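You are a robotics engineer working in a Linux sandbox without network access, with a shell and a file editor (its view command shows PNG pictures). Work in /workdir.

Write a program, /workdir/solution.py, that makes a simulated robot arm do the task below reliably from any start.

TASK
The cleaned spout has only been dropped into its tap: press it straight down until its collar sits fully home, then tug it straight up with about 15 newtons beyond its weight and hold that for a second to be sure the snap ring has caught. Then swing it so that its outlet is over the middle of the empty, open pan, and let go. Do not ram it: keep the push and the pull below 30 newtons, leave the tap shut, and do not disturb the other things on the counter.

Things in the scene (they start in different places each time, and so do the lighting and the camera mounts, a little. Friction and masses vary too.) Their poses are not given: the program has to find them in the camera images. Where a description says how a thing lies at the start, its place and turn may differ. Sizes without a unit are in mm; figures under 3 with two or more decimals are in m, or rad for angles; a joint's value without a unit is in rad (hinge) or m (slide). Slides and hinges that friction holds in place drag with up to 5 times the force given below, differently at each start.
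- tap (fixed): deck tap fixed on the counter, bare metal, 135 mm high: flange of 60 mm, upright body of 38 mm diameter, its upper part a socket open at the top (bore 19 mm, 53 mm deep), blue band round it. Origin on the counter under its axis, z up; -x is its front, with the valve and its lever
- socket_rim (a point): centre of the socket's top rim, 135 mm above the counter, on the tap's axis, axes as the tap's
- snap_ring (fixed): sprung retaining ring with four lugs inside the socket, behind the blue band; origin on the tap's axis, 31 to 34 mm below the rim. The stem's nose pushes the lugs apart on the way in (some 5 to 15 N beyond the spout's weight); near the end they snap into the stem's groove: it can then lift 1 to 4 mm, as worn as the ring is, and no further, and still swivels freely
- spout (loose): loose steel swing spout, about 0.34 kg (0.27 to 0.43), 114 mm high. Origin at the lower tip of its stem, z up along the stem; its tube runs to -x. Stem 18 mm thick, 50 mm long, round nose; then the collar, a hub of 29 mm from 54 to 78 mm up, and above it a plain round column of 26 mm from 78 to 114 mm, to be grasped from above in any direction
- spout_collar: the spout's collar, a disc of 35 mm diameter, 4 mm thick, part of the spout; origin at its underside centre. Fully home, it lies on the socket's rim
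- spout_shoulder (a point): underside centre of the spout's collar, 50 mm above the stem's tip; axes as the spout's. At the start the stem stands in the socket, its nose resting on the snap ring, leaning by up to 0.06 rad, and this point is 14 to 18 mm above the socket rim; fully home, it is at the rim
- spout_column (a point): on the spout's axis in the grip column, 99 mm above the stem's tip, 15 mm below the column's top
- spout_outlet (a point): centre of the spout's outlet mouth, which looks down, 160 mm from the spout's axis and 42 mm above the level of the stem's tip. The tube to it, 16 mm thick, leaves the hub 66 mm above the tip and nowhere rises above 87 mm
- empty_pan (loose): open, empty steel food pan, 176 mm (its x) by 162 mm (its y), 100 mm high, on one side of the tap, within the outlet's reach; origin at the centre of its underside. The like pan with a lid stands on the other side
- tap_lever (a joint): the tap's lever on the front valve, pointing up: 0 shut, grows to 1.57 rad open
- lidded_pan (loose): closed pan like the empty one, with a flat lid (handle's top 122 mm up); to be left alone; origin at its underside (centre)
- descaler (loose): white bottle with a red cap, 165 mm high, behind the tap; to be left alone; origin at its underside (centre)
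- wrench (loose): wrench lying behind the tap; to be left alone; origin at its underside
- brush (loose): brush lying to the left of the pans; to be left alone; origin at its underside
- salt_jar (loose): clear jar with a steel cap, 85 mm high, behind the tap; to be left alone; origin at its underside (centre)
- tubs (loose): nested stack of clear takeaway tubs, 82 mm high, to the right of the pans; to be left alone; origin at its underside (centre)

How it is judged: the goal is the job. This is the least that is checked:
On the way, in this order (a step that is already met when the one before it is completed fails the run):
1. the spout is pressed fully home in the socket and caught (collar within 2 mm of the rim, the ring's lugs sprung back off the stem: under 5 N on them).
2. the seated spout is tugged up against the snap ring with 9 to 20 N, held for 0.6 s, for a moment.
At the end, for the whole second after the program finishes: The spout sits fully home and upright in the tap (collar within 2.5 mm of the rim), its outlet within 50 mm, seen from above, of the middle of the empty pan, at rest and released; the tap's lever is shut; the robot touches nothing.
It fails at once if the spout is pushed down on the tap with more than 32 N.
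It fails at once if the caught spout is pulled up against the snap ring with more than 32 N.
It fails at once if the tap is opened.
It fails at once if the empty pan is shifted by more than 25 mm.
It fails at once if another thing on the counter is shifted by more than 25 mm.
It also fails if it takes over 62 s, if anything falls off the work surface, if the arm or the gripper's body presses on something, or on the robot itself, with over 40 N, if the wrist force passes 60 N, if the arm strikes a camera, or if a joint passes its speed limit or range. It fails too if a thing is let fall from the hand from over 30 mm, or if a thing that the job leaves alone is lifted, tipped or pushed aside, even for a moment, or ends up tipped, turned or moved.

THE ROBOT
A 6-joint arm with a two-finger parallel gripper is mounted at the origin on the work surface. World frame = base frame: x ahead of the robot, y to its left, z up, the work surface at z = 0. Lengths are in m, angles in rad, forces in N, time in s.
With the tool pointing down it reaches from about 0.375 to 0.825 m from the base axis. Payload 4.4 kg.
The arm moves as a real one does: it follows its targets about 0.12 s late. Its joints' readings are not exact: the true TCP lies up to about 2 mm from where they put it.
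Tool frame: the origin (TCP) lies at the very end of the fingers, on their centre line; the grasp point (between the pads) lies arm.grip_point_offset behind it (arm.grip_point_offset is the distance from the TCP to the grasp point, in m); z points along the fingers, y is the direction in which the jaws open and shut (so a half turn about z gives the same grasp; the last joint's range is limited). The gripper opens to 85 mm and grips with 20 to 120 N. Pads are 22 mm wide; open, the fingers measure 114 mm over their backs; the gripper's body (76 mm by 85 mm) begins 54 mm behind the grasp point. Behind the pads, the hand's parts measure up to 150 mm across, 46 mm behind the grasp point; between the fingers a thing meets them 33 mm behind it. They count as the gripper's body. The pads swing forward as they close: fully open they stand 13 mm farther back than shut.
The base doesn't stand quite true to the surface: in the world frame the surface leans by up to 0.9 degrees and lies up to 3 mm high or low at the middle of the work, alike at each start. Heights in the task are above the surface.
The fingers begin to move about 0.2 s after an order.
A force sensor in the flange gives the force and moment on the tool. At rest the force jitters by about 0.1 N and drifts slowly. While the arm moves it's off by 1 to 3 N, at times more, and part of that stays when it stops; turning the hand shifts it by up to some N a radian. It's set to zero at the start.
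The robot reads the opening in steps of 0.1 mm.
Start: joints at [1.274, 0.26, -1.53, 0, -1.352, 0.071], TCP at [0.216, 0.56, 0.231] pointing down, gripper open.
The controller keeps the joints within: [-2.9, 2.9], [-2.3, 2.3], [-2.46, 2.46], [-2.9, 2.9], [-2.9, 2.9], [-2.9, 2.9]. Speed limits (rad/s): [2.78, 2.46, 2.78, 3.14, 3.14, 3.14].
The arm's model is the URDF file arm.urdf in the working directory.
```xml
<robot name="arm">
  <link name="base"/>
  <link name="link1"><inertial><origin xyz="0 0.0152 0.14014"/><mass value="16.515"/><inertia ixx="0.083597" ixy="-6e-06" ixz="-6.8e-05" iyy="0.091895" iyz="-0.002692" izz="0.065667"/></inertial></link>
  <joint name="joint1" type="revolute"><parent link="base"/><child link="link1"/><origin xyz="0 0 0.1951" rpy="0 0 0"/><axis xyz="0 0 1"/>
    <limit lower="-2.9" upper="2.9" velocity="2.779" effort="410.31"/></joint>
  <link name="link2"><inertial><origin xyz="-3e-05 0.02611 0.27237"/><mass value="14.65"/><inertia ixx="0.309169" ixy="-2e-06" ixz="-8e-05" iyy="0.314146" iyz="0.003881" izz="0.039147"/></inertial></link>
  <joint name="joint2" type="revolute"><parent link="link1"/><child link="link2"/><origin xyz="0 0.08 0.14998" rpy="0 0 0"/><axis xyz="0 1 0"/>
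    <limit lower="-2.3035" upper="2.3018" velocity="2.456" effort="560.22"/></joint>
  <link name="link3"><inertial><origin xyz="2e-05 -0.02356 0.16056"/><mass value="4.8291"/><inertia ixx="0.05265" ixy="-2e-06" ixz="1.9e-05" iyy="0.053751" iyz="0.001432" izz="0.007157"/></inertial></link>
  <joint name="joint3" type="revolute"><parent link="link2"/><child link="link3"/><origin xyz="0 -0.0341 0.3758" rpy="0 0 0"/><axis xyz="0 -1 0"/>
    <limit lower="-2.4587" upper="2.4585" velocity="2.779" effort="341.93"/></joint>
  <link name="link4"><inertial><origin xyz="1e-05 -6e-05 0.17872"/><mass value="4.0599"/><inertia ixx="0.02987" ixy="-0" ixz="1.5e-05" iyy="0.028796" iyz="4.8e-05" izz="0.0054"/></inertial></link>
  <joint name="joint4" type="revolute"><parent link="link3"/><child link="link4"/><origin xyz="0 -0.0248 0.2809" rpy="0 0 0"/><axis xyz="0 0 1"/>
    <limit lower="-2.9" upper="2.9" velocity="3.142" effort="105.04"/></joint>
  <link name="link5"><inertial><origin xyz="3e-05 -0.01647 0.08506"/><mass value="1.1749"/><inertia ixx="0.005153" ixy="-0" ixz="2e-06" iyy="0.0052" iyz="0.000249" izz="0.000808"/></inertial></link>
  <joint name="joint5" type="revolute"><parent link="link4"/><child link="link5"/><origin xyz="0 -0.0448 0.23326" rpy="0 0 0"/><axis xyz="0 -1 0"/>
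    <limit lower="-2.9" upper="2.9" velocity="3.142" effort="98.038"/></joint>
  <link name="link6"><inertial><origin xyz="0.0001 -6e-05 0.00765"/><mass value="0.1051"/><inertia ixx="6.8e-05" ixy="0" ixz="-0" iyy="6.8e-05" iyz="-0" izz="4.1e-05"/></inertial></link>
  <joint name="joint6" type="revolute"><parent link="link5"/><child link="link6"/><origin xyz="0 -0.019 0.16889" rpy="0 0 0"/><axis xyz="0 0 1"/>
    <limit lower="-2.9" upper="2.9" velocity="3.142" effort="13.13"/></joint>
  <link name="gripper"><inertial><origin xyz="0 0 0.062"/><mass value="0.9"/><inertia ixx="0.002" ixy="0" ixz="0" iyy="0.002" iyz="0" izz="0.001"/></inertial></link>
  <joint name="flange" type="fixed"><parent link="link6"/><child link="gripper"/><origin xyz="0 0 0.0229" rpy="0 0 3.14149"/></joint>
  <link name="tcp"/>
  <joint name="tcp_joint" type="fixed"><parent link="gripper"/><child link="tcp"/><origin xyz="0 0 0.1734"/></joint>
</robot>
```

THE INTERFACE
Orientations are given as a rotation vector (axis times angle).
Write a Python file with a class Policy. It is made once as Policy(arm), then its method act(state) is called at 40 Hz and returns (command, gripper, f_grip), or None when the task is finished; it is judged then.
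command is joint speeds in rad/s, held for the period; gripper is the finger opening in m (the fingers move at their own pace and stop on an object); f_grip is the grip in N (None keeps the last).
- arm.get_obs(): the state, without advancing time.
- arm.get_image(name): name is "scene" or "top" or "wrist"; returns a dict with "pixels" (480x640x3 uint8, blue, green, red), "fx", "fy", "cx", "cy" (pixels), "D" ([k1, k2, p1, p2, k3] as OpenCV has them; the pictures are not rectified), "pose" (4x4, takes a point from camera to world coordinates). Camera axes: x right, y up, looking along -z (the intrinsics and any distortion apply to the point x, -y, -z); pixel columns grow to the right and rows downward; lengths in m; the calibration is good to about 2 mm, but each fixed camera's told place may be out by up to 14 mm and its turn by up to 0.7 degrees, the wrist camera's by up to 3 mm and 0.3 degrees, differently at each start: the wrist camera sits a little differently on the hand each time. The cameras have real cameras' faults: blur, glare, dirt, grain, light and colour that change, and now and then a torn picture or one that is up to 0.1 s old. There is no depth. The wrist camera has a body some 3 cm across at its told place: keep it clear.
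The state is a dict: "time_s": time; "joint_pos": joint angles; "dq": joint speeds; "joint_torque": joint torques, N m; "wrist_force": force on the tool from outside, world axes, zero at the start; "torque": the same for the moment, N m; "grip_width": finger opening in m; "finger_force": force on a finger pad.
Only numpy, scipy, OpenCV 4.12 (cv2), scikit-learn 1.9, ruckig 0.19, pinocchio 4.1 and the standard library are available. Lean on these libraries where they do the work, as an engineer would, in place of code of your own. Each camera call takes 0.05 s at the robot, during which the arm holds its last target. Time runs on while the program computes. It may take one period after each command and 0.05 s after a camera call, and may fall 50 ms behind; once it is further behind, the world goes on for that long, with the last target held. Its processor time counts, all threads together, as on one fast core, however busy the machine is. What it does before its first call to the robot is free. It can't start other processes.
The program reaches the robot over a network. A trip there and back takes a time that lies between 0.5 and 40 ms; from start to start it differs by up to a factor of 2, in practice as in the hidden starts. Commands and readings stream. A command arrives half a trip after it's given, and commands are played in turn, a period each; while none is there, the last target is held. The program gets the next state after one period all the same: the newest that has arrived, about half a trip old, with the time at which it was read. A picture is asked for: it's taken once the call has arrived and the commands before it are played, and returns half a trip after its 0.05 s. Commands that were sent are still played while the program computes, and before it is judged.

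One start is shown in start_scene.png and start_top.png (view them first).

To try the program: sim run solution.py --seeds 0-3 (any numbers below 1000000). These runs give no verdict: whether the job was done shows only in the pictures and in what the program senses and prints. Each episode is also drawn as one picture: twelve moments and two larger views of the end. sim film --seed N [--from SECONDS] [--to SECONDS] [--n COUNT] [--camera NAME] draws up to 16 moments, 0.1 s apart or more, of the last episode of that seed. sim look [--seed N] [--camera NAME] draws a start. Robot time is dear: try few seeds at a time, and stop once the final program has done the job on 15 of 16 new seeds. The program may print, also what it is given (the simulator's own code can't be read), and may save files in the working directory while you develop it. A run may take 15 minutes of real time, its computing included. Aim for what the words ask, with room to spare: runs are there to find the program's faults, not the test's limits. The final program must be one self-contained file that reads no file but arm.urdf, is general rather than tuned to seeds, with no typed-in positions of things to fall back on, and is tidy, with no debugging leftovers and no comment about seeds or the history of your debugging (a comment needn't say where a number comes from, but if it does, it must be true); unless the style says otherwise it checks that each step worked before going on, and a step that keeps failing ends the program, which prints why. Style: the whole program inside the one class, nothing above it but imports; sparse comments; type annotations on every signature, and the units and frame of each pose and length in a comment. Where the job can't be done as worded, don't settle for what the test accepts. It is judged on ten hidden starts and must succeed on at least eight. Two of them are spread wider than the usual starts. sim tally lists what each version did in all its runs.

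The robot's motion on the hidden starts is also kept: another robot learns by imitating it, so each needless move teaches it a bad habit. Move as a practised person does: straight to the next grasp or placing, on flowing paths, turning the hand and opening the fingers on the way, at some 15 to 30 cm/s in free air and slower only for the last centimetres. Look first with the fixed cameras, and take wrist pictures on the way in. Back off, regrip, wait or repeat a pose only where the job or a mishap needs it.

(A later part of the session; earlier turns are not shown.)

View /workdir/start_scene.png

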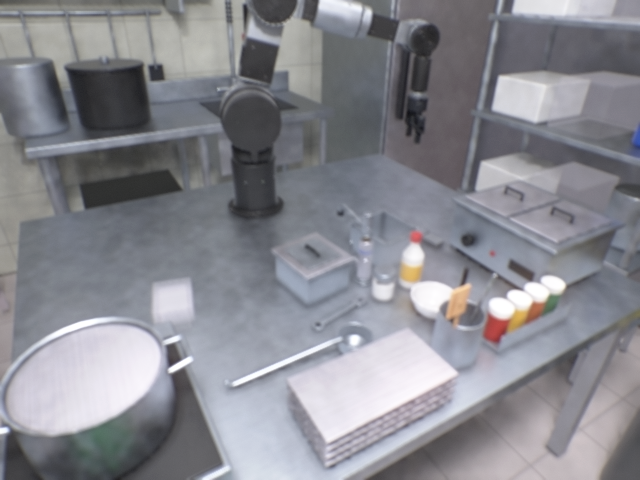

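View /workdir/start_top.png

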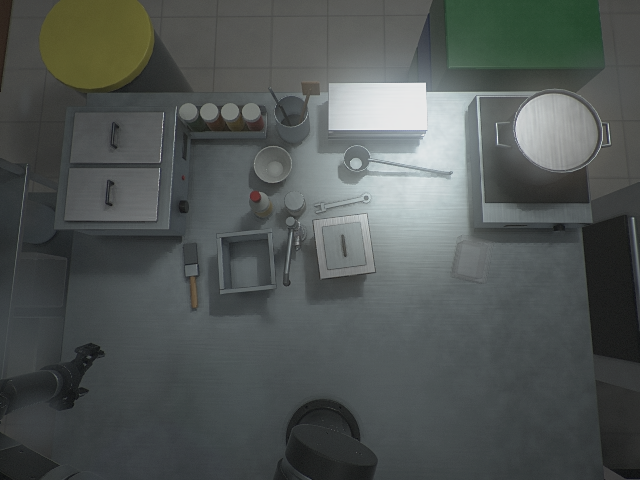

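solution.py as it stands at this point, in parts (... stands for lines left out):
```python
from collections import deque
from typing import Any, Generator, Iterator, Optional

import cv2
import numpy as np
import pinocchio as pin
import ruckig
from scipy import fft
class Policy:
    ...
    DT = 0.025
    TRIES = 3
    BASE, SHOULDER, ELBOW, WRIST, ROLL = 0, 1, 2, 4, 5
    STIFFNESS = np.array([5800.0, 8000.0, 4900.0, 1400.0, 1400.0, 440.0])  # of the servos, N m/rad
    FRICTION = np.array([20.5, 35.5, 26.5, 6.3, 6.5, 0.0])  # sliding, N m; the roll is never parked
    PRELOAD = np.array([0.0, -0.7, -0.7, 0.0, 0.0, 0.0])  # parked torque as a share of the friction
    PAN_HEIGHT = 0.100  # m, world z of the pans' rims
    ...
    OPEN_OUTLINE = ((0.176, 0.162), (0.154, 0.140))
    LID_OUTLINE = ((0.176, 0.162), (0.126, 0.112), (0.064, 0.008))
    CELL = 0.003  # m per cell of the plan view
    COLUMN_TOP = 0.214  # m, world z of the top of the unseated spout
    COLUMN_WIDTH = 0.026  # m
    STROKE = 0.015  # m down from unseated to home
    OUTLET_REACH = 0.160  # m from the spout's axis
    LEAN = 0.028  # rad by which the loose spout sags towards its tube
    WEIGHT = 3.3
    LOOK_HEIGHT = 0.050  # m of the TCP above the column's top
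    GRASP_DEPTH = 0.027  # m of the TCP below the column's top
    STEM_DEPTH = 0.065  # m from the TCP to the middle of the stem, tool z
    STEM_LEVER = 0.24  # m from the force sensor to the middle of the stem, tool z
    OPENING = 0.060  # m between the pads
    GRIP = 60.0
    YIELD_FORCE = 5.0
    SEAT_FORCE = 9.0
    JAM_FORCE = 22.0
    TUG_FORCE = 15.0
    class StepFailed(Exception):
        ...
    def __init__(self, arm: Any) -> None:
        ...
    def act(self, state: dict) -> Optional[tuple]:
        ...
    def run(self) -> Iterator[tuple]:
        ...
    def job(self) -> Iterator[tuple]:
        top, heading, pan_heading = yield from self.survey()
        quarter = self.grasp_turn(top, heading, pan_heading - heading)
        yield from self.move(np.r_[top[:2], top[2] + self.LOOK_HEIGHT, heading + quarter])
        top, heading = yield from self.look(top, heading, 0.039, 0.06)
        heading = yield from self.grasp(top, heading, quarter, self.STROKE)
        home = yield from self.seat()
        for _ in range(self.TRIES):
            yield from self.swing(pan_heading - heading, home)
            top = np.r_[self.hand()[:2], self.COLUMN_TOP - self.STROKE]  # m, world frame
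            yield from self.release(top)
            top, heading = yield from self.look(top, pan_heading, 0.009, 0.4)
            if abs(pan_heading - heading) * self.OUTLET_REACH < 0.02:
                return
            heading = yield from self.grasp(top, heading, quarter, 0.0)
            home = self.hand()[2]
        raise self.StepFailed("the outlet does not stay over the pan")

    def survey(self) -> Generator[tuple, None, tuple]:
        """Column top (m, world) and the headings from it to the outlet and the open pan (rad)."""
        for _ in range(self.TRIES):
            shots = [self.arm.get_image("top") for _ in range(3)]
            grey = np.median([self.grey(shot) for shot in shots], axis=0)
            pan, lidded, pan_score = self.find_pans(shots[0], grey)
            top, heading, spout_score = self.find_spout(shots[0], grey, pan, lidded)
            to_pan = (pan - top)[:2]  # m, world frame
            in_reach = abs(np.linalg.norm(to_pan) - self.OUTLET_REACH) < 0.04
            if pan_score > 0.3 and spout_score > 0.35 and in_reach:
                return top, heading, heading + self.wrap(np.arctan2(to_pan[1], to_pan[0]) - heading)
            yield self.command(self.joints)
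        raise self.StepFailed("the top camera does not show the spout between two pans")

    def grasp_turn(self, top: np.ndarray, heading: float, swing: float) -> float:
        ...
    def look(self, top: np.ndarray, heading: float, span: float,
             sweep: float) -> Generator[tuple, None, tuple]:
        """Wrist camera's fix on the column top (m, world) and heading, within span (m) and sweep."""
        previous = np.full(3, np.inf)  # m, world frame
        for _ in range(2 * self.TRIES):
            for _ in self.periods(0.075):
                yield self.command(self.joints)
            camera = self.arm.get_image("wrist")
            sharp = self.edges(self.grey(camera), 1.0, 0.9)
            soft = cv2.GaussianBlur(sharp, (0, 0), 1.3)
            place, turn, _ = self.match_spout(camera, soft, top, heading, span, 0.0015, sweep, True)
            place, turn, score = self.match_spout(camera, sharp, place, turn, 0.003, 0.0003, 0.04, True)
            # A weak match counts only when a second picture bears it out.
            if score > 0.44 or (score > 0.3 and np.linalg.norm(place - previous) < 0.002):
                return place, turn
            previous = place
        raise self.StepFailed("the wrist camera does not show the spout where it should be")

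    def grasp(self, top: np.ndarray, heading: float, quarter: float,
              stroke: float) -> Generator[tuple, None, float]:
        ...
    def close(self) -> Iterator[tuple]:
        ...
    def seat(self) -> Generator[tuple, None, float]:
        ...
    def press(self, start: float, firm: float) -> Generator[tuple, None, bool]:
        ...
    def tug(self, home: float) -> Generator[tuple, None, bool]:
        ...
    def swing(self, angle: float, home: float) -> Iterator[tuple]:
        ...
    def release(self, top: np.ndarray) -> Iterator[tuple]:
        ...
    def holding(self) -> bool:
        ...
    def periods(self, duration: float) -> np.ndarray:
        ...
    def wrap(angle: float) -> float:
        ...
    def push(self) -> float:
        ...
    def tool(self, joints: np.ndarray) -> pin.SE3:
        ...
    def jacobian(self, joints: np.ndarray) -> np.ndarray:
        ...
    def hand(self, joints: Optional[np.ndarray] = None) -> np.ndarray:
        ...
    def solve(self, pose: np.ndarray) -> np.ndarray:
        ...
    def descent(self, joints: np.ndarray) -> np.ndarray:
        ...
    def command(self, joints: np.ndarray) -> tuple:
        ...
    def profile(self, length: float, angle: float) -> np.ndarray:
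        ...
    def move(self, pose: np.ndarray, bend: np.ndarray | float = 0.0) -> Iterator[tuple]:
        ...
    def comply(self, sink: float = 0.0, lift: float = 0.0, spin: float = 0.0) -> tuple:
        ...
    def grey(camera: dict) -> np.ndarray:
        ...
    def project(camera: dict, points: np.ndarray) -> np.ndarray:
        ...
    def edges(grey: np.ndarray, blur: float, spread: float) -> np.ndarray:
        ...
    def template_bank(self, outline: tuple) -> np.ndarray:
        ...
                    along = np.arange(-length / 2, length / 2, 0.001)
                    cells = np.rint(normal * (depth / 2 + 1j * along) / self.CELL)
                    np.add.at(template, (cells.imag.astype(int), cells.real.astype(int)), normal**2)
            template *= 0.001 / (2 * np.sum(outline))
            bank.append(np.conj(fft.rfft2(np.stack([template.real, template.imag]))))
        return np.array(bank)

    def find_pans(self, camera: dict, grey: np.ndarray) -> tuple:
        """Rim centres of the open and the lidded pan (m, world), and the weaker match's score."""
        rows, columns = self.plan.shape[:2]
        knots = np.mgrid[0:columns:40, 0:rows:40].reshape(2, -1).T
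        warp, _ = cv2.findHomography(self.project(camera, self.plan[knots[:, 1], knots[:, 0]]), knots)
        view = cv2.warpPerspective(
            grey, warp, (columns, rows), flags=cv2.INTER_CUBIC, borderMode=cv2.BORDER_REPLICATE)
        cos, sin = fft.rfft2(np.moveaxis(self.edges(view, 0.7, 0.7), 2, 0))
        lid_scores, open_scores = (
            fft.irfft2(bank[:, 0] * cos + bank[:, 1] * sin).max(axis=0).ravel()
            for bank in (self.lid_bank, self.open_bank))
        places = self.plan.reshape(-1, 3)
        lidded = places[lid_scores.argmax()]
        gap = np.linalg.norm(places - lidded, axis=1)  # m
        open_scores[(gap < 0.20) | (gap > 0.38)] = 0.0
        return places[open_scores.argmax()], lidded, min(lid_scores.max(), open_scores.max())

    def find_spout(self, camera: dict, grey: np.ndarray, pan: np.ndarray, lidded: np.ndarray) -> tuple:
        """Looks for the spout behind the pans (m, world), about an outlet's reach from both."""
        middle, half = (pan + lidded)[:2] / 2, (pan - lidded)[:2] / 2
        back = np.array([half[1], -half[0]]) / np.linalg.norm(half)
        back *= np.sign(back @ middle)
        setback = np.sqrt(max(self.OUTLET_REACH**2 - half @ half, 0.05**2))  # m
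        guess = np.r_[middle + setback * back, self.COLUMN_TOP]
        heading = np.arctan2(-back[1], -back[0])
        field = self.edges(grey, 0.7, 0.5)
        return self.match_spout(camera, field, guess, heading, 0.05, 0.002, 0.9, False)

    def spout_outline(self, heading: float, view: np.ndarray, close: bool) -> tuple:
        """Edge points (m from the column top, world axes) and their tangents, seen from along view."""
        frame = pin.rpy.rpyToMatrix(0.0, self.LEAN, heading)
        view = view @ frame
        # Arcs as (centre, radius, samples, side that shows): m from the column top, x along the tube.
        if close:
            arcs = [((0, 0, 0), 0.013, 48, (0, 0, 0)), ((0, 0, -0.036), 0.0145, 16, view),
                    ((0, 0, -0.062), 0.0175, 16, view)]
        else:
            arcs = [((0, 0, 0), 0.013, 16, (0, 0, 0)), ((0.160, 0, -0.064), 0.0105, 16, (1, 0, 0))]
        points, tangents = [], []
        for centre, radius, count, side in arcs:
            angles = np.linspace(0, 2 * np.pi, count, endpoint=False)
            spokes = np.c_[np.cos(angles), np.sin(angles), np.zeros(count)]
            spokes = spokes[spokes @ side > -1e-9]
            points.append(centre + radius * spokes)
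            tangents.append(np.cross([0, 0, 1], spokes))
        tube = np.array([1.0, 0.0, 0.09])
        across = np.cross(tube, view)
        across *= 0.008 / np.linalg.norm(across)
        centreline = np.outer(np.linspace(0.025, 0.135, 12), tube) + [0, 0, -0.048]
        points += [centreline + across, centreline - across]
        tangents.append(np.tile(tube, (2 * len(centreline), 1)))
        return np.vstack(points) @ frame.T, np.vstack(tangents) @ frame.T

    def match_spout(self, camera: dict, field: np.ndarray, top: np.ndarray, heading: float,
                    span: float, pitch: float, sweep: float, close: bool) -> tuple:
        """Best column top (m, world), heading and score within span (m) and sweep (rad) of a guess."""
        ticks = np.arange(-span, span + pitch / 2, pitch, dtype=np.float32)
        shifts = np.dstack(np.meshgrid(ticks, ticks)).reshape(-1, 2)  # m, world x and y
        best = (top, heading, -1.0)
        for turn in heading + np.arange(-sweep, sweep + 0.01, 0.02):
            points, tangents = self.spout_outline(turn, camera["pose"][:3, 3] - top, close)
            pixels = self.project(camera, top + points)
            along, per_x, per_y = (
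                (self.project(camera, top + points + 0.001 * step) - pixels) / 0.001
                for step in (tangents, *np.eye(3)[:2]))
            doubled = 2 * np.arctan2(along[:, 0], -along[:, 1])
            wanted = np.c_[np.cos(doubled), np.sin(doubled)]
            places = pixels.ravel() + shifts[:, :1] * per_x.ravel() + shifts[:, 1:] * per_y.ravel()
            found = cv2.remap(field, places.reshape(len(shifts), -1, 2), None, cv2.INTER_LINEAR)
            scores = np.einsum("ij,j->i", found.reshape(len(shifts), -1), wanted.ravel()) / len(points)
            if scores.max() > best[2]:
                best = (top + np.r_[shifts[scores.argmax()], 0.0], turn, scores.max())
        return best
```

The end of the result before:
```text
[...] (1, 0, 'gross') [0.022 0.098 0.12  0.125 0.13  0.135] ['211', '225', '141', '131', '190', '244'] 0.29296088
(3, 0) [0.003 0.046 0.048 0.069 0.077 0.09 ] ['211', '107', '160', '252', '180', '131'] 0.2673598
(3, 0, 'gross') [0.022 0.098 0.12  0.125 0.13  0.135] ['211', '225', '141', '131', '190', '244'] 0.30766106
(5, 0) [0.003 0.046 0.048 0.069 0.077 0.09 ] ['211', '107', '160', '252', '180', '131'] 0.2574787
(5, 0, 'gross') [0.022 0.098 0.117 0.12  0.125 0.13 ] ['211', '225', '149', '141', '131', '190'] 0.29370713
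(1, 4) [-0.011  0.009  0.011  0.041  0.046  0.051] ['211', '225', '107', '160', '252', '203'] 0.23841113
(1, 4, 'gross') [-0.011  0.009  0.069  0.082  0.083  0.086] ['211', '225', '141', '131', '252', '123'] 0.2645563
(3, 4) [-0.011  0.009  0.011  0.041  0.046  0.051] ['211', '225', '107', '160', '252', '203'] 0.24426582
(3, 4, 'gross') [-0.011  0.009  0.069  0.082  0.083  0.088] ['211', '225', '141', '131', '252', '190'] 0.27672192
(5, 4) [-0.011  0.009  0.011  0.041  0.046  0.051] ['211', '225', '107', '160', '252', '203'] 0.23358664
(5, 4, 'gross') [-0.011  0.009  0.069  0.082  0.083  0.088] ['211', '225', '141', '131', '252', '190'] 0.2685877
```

```bash
cd /workdir; cat > edit3.py <<'E'
s=open('solution.py').read()
def R(a,b):
    global s
    assert s.count(a)==1,a
    s=s.replace(a,b)
def B(a,b,n):
    global s
    s=s[:s.index(a)]+n+s[s.index(b,s.index(a)):]
B("            pan, lidded, pan_score = self.find_pans","            yield self.command(self.joints)\n",'''            layout = self.find_layout(shots[0], grey)
            if layout:
                top, heading, pan = layout
                bearing = np.arctan2(pan[1] - top[1], pan[0] - top[0])
                return top, heading, heading + self.wrap(bearing - heading)
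''')
B("    def find_pans(","        rows, columns",'''    def find_layout(self, camera: dict, grey: np.ndarray) -> Optional[tuple]:
        """Column top (m, world), tube heading (rad) and open pan (m, world) that fit best together."""
        best, layout = 0.0, None
        for pan_score, pan, lidded in self.find_pans(camera, grey):
            top, heading, score = self.find_spout(camera, grey, pan, lidded)
            in_reach = abs(np.linalg.norm((pan - top)[:2]) - self.OUTLET_REACH) < 0.045
            if in_reach and pan_score > 0.6 and score > 0.35 and pan_score + 2 * score > best:
                best, layout = pan_score + 2 * score, (top, heading, pan)
        return layout

    def find_pans(self, camera: dict, grey: np.ndarray) -> list:
        """The likeliest pairs, as (score, open pan, lidded pan) with rim centres in m, world."""
''')
B("        lid_scores, open_scores = (","    def find_spout",'''        places, scores = [], []
        for bank in (self.open_bank, self.lid_bank):
            match = fft.irfft2(bank[:, 0] * cos + bank[:, 1] * sin).max(axis=0)
            peaks = (match == cv2.dilate(match, np.ones((15, 15)))) & (match > 0.2)
            places.append(self.plan[peaks])
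            scores.append(match[peaks])
        gaps = np.linalg.norm(places[0][:, None] - places[1], axis=2)  # m
        pairs = [(scores[0][i] + scores[1][j], places[0][i], places[1][j])
                 for i, j in np.argwhere((gaps > 0.20) & (gaps < 0.38))]
        pairs.sort(key=itemgetter(0), reverse=True)
        return [pair for pair in pairs[:5] if pair[0] > pairs[0][0] - 0.15]

''')
R("from typing","from operator import itemgetter\nfrom typing")
open('solution.py','w').write(s)
E
python3 edit3.py; cat > t5.py <<'E'
from solution import *
import pickle,glob
s=Policy(None);rng=np.random.default_rng(1)
c=pickle.load(open(sorted(glob.glob('data/c0*'))[0],'rb'))['top'];c['pose'][2,3]=1.27;ims=[]
for f in sorted(glob.glob('tops/*')):
    c['pixels']=cv2.imread(f);C,y,pan=s.find_layout(c,s.grey(c))
    b=s.find_layout(c,s.grey(c)+rng.normal(0,4,(480,640)).astype('f4'))
    if not b or np.linalg.norm(b[0]-C)>.007 or np.linalg.norm(b[2]-pan)>.007:print(f,C,pan,b)
    u=s.project(c,C[None])[0].astype(int)-[85,20];im=cv2.resize(c['pixels'][u[1]:u[1]+100,u[0]:u[0]+170],None,fx=1.5,fy=1.5)
    for p,col in((C,(0,0,255)),(C+[.157*np.cos(y),.157*np.sin(y),-.07],(0,255,255)),(pan,(0,255,0))):
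        cv2.circle(im,tuple(((s.project(c,p[None])[0]-u+.5)*1.5).astype(int).tolist()),2,col,-1)
    cv2.putText(im,f[5:8],(0,12),0,.4,(0,255,255));ims.append(im)
cv2.imwrite('t.png',np.vstack([np.hstack(ims[i:i+8]) for i in range(80,160,8)]))
E
python3 t5.py
```

View /workdir/t.png

```text
tops/107.png [0.58748007 0.06687326 0.214     ] [0.54  0.207 0.1  ] (array([0.59207543, 0.00505661, 0.214     ]), np.float64(3.0932158674449455), array([0.528, 0.177, 0.1  ]))
tops/113.png [ 0.6112506  -0.00801666  0.214     ] [ 0.534 -0.165  0.1  ] (array([ 0.6140484 , -0.00919291,  0.214     ]), np.float64(-3.142651310492753), array([ 0.546, -0.171,  0.1  ]))
tops/168.png [ 0.53439698 -0.13066833  0.214     ] [ 0.444 -0.012  0.1  ] (array([ 0.53639698, -0.19266834,  0.214     ]), np.float64(-2.9166908601400703), array([ 0.444, -0.012,  0.1  ]))
tops/180.png [0.5892907  0.12585695 0.214     ] [0.552 0.27  0.1  ] (array([0.5889331 , 0.12532841, 0.214     ]), np.float64(2.83971691186234), array([0.543, 0.264, 0.1  ]))
tops/193.png [ 0.59683192 -0.08071566  0.214     ] [0.549 0.066 0.1  ] (array([ 0.59083192, -0.13071567,  0.214     ]), np.float64(3.052760751578673), array([0.549, 0.066, 0.1  ]))
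tops/203.png [ 0.56666272 -0.05145131  0.214     ] [0.516 0.144 0.1  ] (array([ 0.61741085, -0.20323981,  0.214     ]), np.float64(-3.1637606576288433), array([ 0.696, -0.357,  0.1  ]))
Traceback (most recent call last):
  File "/workdir/t5.py", line 6, in <module>
    c['pixels']=cv2.imread(f);C,y,pan=s.find_layout(c,s.grey(c))
                              ^^^^^^^
TypeError: cannot unpack non-iterable NoneType object
```

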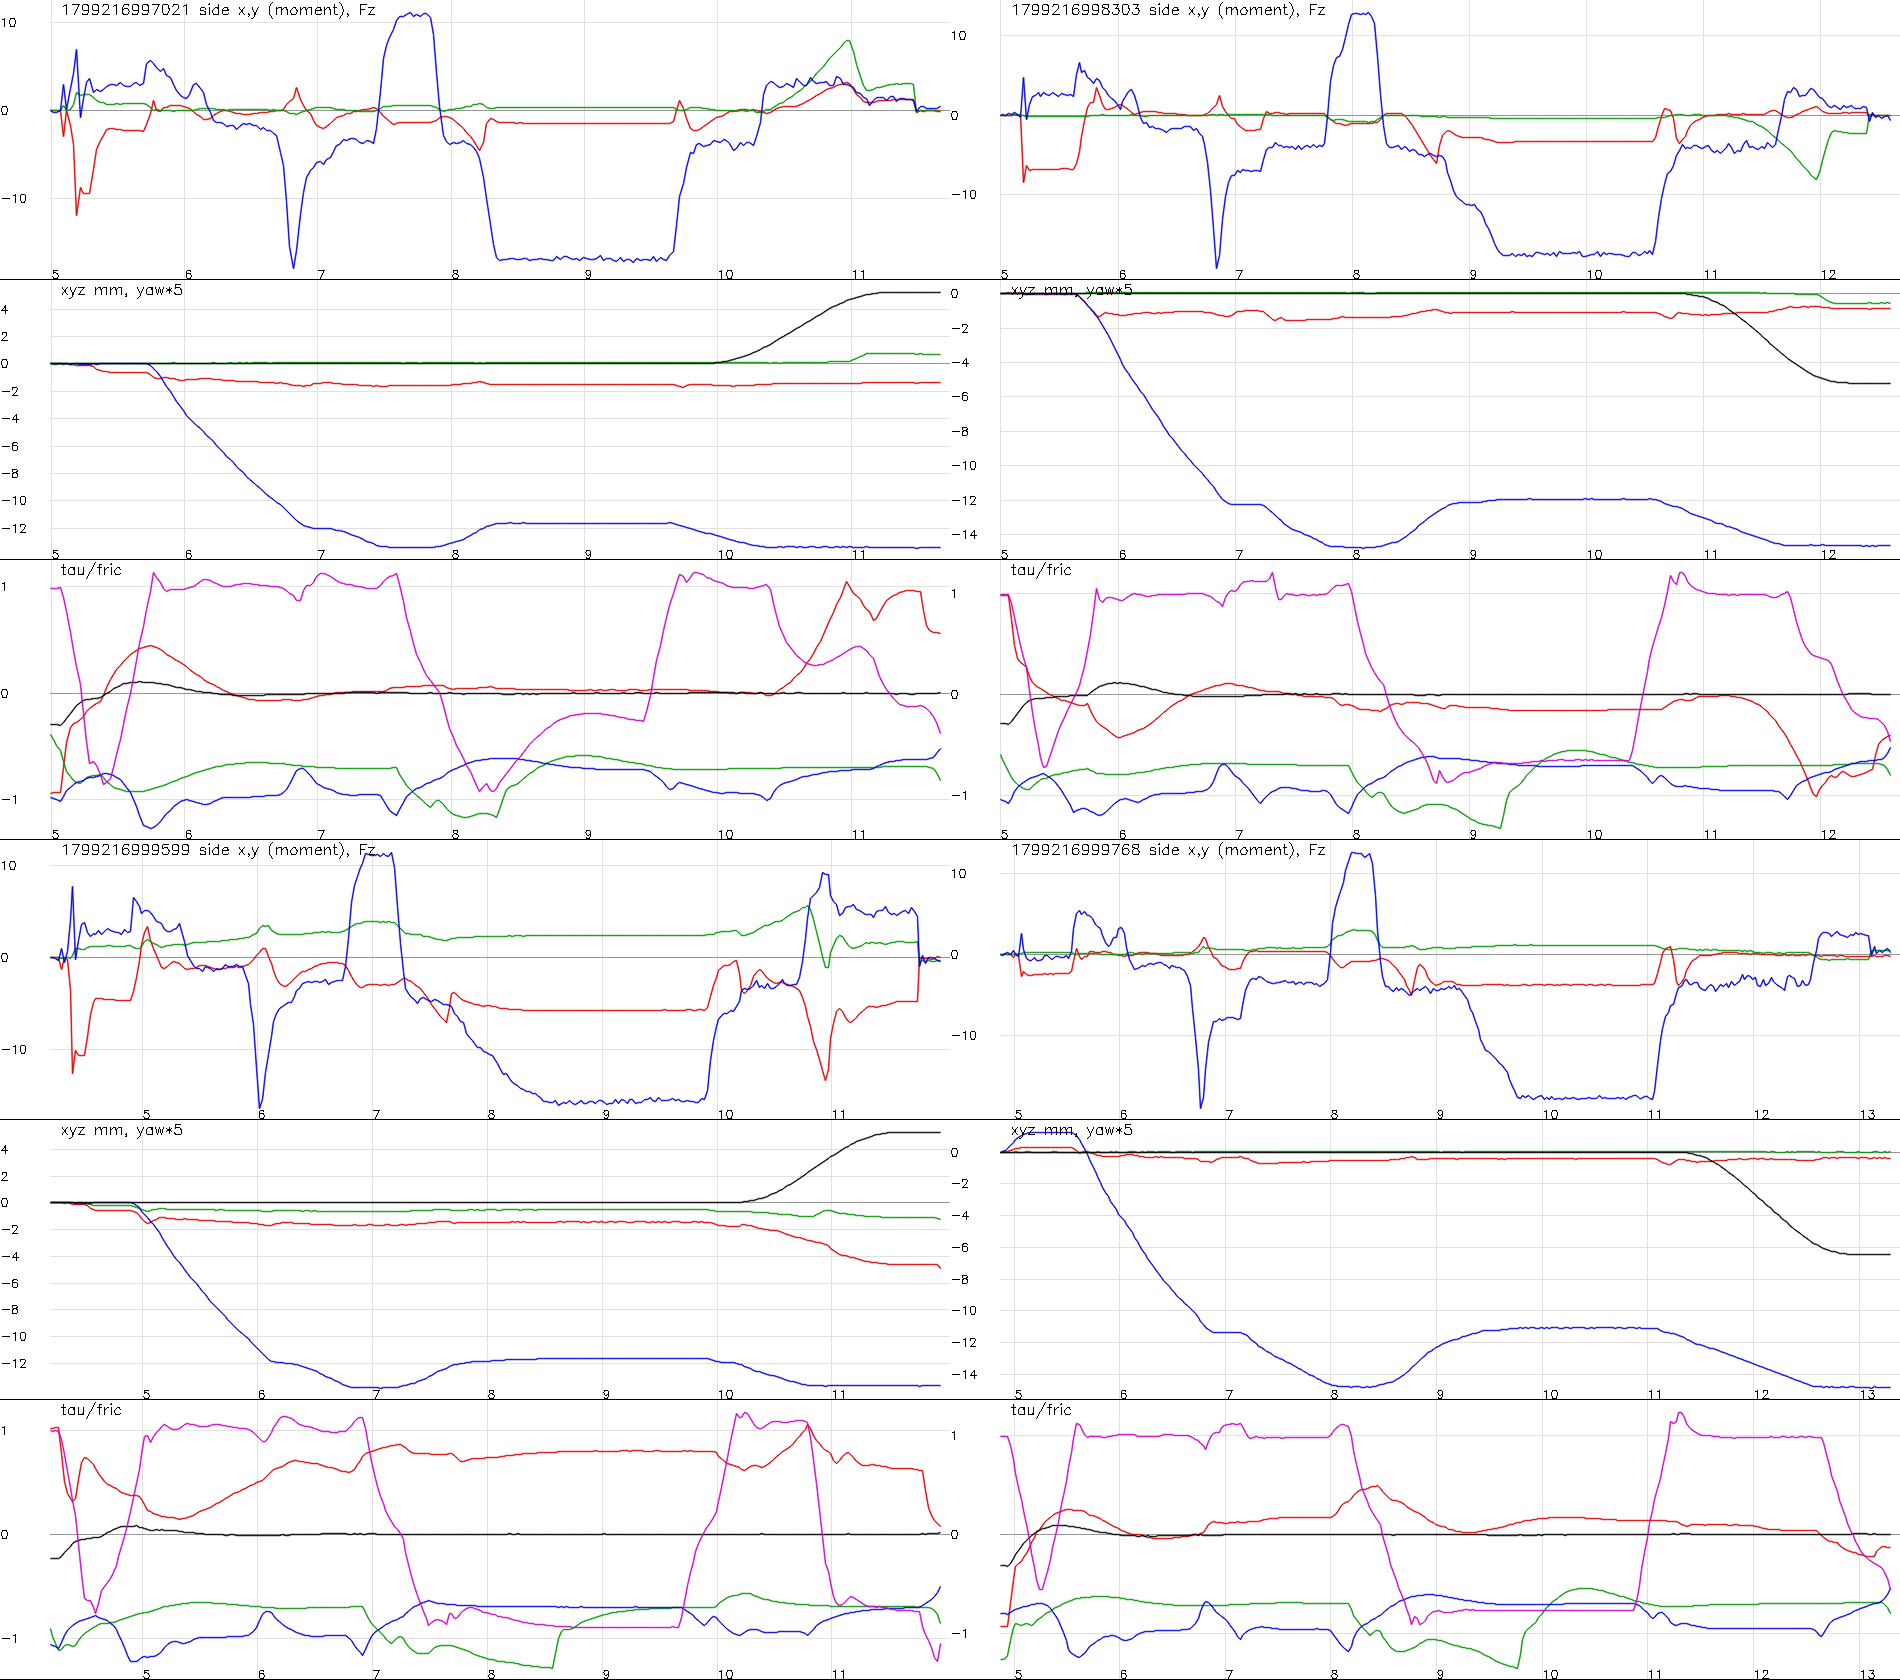

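```bash
cd /workdir; python3 -c "
import cv2,numpy as np
T=[cv2.resize(cv2.imread(f'tops/{i}.png')[140:340,170:500],None,fx=2,fy=2,interpolation=cv2.INTER_CUBIC) for i in (211,225,203,113,107,193,160,252,143)]
cv2.imwrite('s.png',np.vstack([np.hstack(T[i:i+3]) for i in range(0,9,3)]))"
cat > t4.py <<'E'
from solution import *
import pickle,glob
np.set_printoptions(precision=3,suppress=True,linewidth=200)
s=Policy(None);rng=np.random.default_rng(0)
c=pickle.load(open(sorted(glob.glob('data/c0*'))[0],'rb'))['top'];c['pose'][2,3]=1.27
rows,columns=s.plan.shape[:2];knots=np.mgrid[0:columns:40,0:rows:40].reshape(2,-1).T
warp,_=cv2.findHomography(s.project(c,s.plan[knots[:,1],knots[:,0]]),knots)
fs=sorted(glob.glob('tops/*'))
def one(f):
  c['pixels']=cv2.imread(f);ref=None;M={}
  for nz in(0,4):
    g=s.grey(c)+rng.normal(0,nz,(480,640)).astype('f4')
    v=cv2.warpPerspective(g,warp,(columns,rows),flags=cv2.INTER_CUBIC,borderMode=cv2.BORDER_REPLICATE);E=s.edges(v,.7,.7)
    for w in(8,0,3,5):
        cs,sn=fft.rfft2(np.moveaxis(E-cv2.GaussianBlur(E,(0,0),w) if w else E,2,0))
        def pk(b):
            S=fft.irfft2(b[:,0]*cs+b[:,1]*sn).max(0);k=S==cv2.dilate(S,np.ones((15,15)));return s.plan[k],S[k]
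        po,so=pk(s.open_bank)
        pl,sl=pk(s.lid_bank);gap=np.linalg.norm(po[:,None]-pl,axis=2);S=(so[:,None]+sl)*((gap>.2)&(gap<.36));i,j=np.unravel_index(S.argmax(),S.shape)
        if ref is None:ref=po[i],pl[j]
        ok=(np.linalg.norm(po-ref[0],axis=1)<.02)[:,None]&(np.linalg.norm(pl-ref[1],axis=1)<.04)
        M[w,nz]=(S*ok).max()/S[~ok].max();M[w,nz,'abs']=S.max()
  return M,ref
from multiprocessing import Pool
R=Pool(4).map(one,fs);pickle.dump([r[1] for r in R],open('data/ref.pkl','wb'))
for k in R[0][0]:v=np.array([r[0][k] for r in R]);i=np.argsort(v)[:6];print(k,v[i],[fs[a][5:8] for a in i],np.median(v))
E
python3 t4.py
```

View /workdir/s.png

```text
(8, 0) [1.017 1.021 1.073 1.077 1.086 1.098] ['211', '244', '160', '190', '252', '107'] 1.2683842
(8, 0, 'abs') [0.442 0.65  0.685 0.696 0.702 0.705] ['211', '160', '131', '107', '168', '114'] 0.868991
(0, 0) [0.    1.005 1.044 1.056 1.056 1.071] ['166', '211', '107', '252', '160', '180'] 1.2659303
(0, 0, 'abs') [0.635 0.909 0.997 1.057 1.06  1.064] ['211', '160', '241', '246', '131', '232'] 1.2890116
(3, 0) [1.005 1.011 1.026 1.052 1.06  1.079] ['244', '190', '213', '211', '160', '192'] 1.2258788
(3, 0, 'abs') [0.261 0.347 0.365 0.382 0.387 0.388] ['211', '168', '114', '160', '190', '107'] 0.48810112
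(5, 0) [1.017 1.022 1.049 1.071 1.092 1.094] ['244', '190', '211', '160', '213', '252'] 1.2511168
(5, 0, 'abs') [0.355 0.515 0.521 0.529 0.533 0.541] ['211', '168', '160', '114', '131', '190'] 0.67921335
(8, 4) [0.    0.997 1.005 1.03  1.031 1.045] ['166', '211', '244', '180', '190', '252'] 1.2693046
(8, 4, 'abs') [0.362 0.584 0.6   0.605 0.607 0.611] ['211', '160', '114', '180', '107', '131'] 0.79549974
(0, 4) [0.    0.996 1.01  1.013 1.03  1.031] ['166', '211', '225', '107', '180', '252'] 1.2683562
(0, 4, 'abs') [0.521 0.817 0.876 0.888 0.906 0.909] ['211', '160', '114', '131', '107', '180'] 1.1382661
(3, 4) [0.983 0.991 1.012 1.028 1.038 1.054] ['190', '244', '211', '213', '160', '168'] 1.2310014
(3, 4, 'abs') [0.214 0.328 0.333 0.346 0.354 0.356] ['211', '114', '168', '160', '190', '143'] 0.45697019
(5, 4) [0.986 0.998 1.    1.04  1.047 1.056] ['211', '190', '244', '180', '160', '252'] 1.2585814
(5, 4, 'abs') [0.295 0.462 0.469 0.482 0.483 0.486] ['211', '114', '160', '190', '180', '107'] 0.6321784
```

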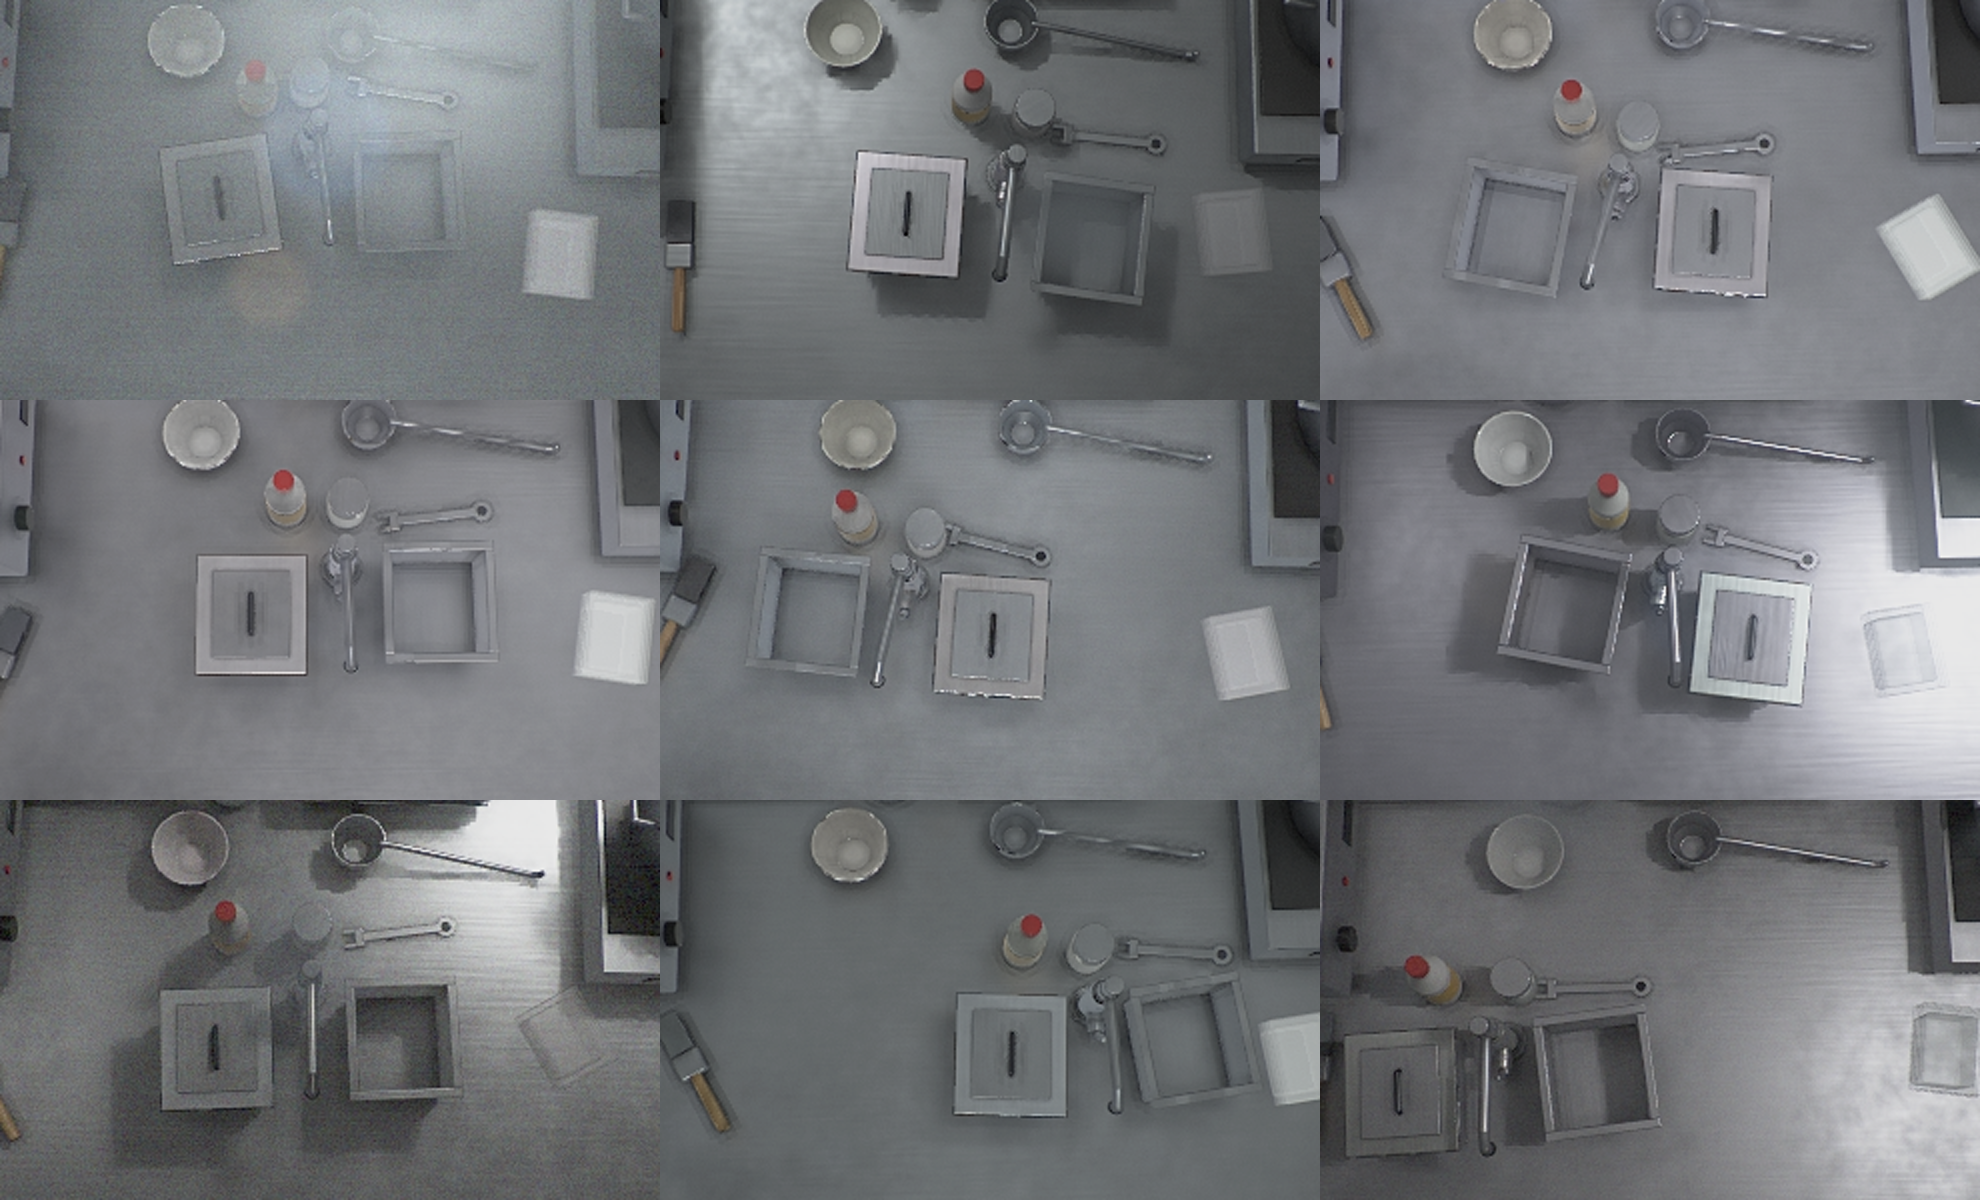

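```bash
cd /workdir; cat > edit4.py <<'E'
s=open('solution.py').read()
def R(a,b):
    global s
    assert s.count(a)==1,a
    s=s.replace(a,b)
def B(a,b,n):
    global s
    s=s[:s.index(a)]+n+s[s.index(b,s.index(a)):]
B("        for _ in range(self.TRIES):\n            shots","            yield self.command(self.joints)\n",'''        shots = []
        # A weak match calls for more frames, whose median has less grain and no tears.
        for count, least in ((3, 0.48), (4, 0.42), (6, 0.25)):
            shots += [self.arm.get_image("top") for _ in range(count)]
            grey = np.median([self.grey(shot) for shot in shots], axis=0)
            layout = self.find_layout(shots[0], grey, least)
            if layout:
                top, heading, pan = layout
                bearing = np.arctan2(pan[1] - top[1], pan[0] - top[0])
                return top, heading, heading + self.wrap(bearing - heading)
''')
R("grey: np.ndarray) -> Optional[tuple]","grey: np.ndarray, least: float) -> Optional[tuple]")
R("if in_reach and pan_score > 0.6 and score > 0.35 and pan_score + 2 * score > best:","if in_reach and min(score, pan_score / 2) > least and pan_score + score > best:")
R("best, layout = pan_score + 2 * score,","best, layout = pan_score + score,")
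R("guess, heading, 0.05, 0.002","guess, heading, 0.044, 0.002")
R('''"""Edge points (m from the column top, world axes) and their tangents, seen from along view."""''','''"""Edge points (m from the column top, world axes), their tangents, and each part's count."""''')
R("        points += [centreline + across, centreline - across]","        points.append(np.vstack([centreline + across, centreline - across]))")
R("np.vstack(tangents) @ frame.T","np.vstack(tangents) @ frame.T, [len(p) for p in points]")
R("points, tangents = self.spout_outline","points, tangents, counts = self.spout_outline")
B("            scores = np.einsum","            if scores.max()",'''            agreement = found[..., 0] * np.cos(doubled) + found[..., 1] * np.sin(doubled)
            parts = np.add.reduceat(agreement, np.cumsum([0] + counts[:-1]), axis=1)
            if close:
                scores = parts.sum(axis=1) / len(points)
            else:
                # From afar a pan's rim passes for the tube, so every part has to match.
                scores = np.maximum(parts / counts, 0.02).prod(axis=1) ** (1 / len(counts))
''')
R("            wanted = np.c_[np.cos(doubled), np.sin(doubled)]\n","")
open('solution.py','w').write(s)
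E
python3 edit4.py; cat > t5.py <<'E'
from solution import *
import pickle,glob
s=Policy(None);rng=np.random.default_rng(1)
c=pickle.load(open(sorted(glob.glob('data/c0*'))[0],'rb'))['top'];c['pose'][2,3]=1.27
def one(f):
    c['pixels']=cv2.imread(f);a=s.find_layout(c,s.grey(c),.48)
    if not a:print(f,'weak');a=s.find_layout(c,s.grey(c),.2)
    C,y,pan=a
    for k in range(2):
        b=s.find_layout(c,s.grey(c)+rng.normal(0,4,(480,640)).astype('f4'),.25)
        if not b or np.linalg.norm(b[0]-C)>.007 or np.linalg.norm(b[2]-pan)>.007:print(f,C,pan,b)
    u=s.project(c,C[None])[0].astype(int)-[85,20];im=cv2.resize(c['pixels'][u[1]:u[1]+100,u[0]:u[0]+170],None,fx=1.5,fy=1.5)
    for p,col in((C,(0,0,255)),(C+[.157*np.cos(y),.157*np.sin(y),-.07],(0,255,255)),(pan,(0,255,0))):
        cv2.circle(im,tuple(((s.project(c,p[None])[0]-u+.5)*1.5).astype(int).tolist()),2,col,-1)
    cv2.putText(im,f[5:8],(0,12),0,.4,(0,255,255));return im
from multiprocessing import Pool
ims=Pool(4).map(one,sorted(glob.glob('tops/*')));ims=[ims[i] for i in(7,13,14,31,43,60,66,68)]+ims[80:]
cv2.imwrite('t.png',np.vstack([np.hstack(ims[i:i+8]) for i in range(0,88,8)]))
E
python3 -u t5.py
```

View /workdir/t.png

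```text
tops/134.png weak
tops/107.png [0.58948007 0.06687326 0.214     ] [0.54  0.207 0.1  ] (array([0.58807543, 0.06505662, 0.214     ]), np.float64(2.9132158674449453), array([0.528, 0.177, 0.1  ]))
tops/128.png weak
tops/160.png weak
tops/149.png weak
tops/180.png [0.5892907  0.12585695 0.214     ] [0.552 0.27  0.1  ] (array([0.58899136, 0.12624288, 0.214     ]), np.float64(2.850857442114511), array([0.543, 0.264, 0.1  ]))
tops/168.png weak
tops/180.png [0.5892907  0.12585695 0.214     ] [0.552 0.27  0.1  ] (array([0.5889331 , 0.12732841, 0.214     ]), np.float64(2.85971691186234), array([0.543, 0.264, 0.1  ]))
tops/183.png weak
tops/203.png [ 0.58666272 -0.0114513   0.214     ] [0.516 0.144 0.1  ] (array([ 0.58704107, -0.01010142,  0.214     ]), np.float64(2.871491987004472), array([0.513, 0.153, 0.1  ]))
tops/211.png weak
tops/203.png [ 0.58666272 -0.0114513   0.214     ] [0.516 0.144 0.1  ] (array([ 0.58504107, -0.01210142,  0.214     ]), np.float64(2.851491987004472), array([0.513, 0.153, 0.1  ]))
tops/211.png [ 0.65261826 -0.03660104  0.214     ] [ 0.561 -0.129  0.1  ] None
tops/211.png [ 0.65261826 -0.03660104  0.214     ] [ 0.561 -0.129  0.1  ] None
tops/240.png weak
tops/246.png weak
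tops/239.png weak
```

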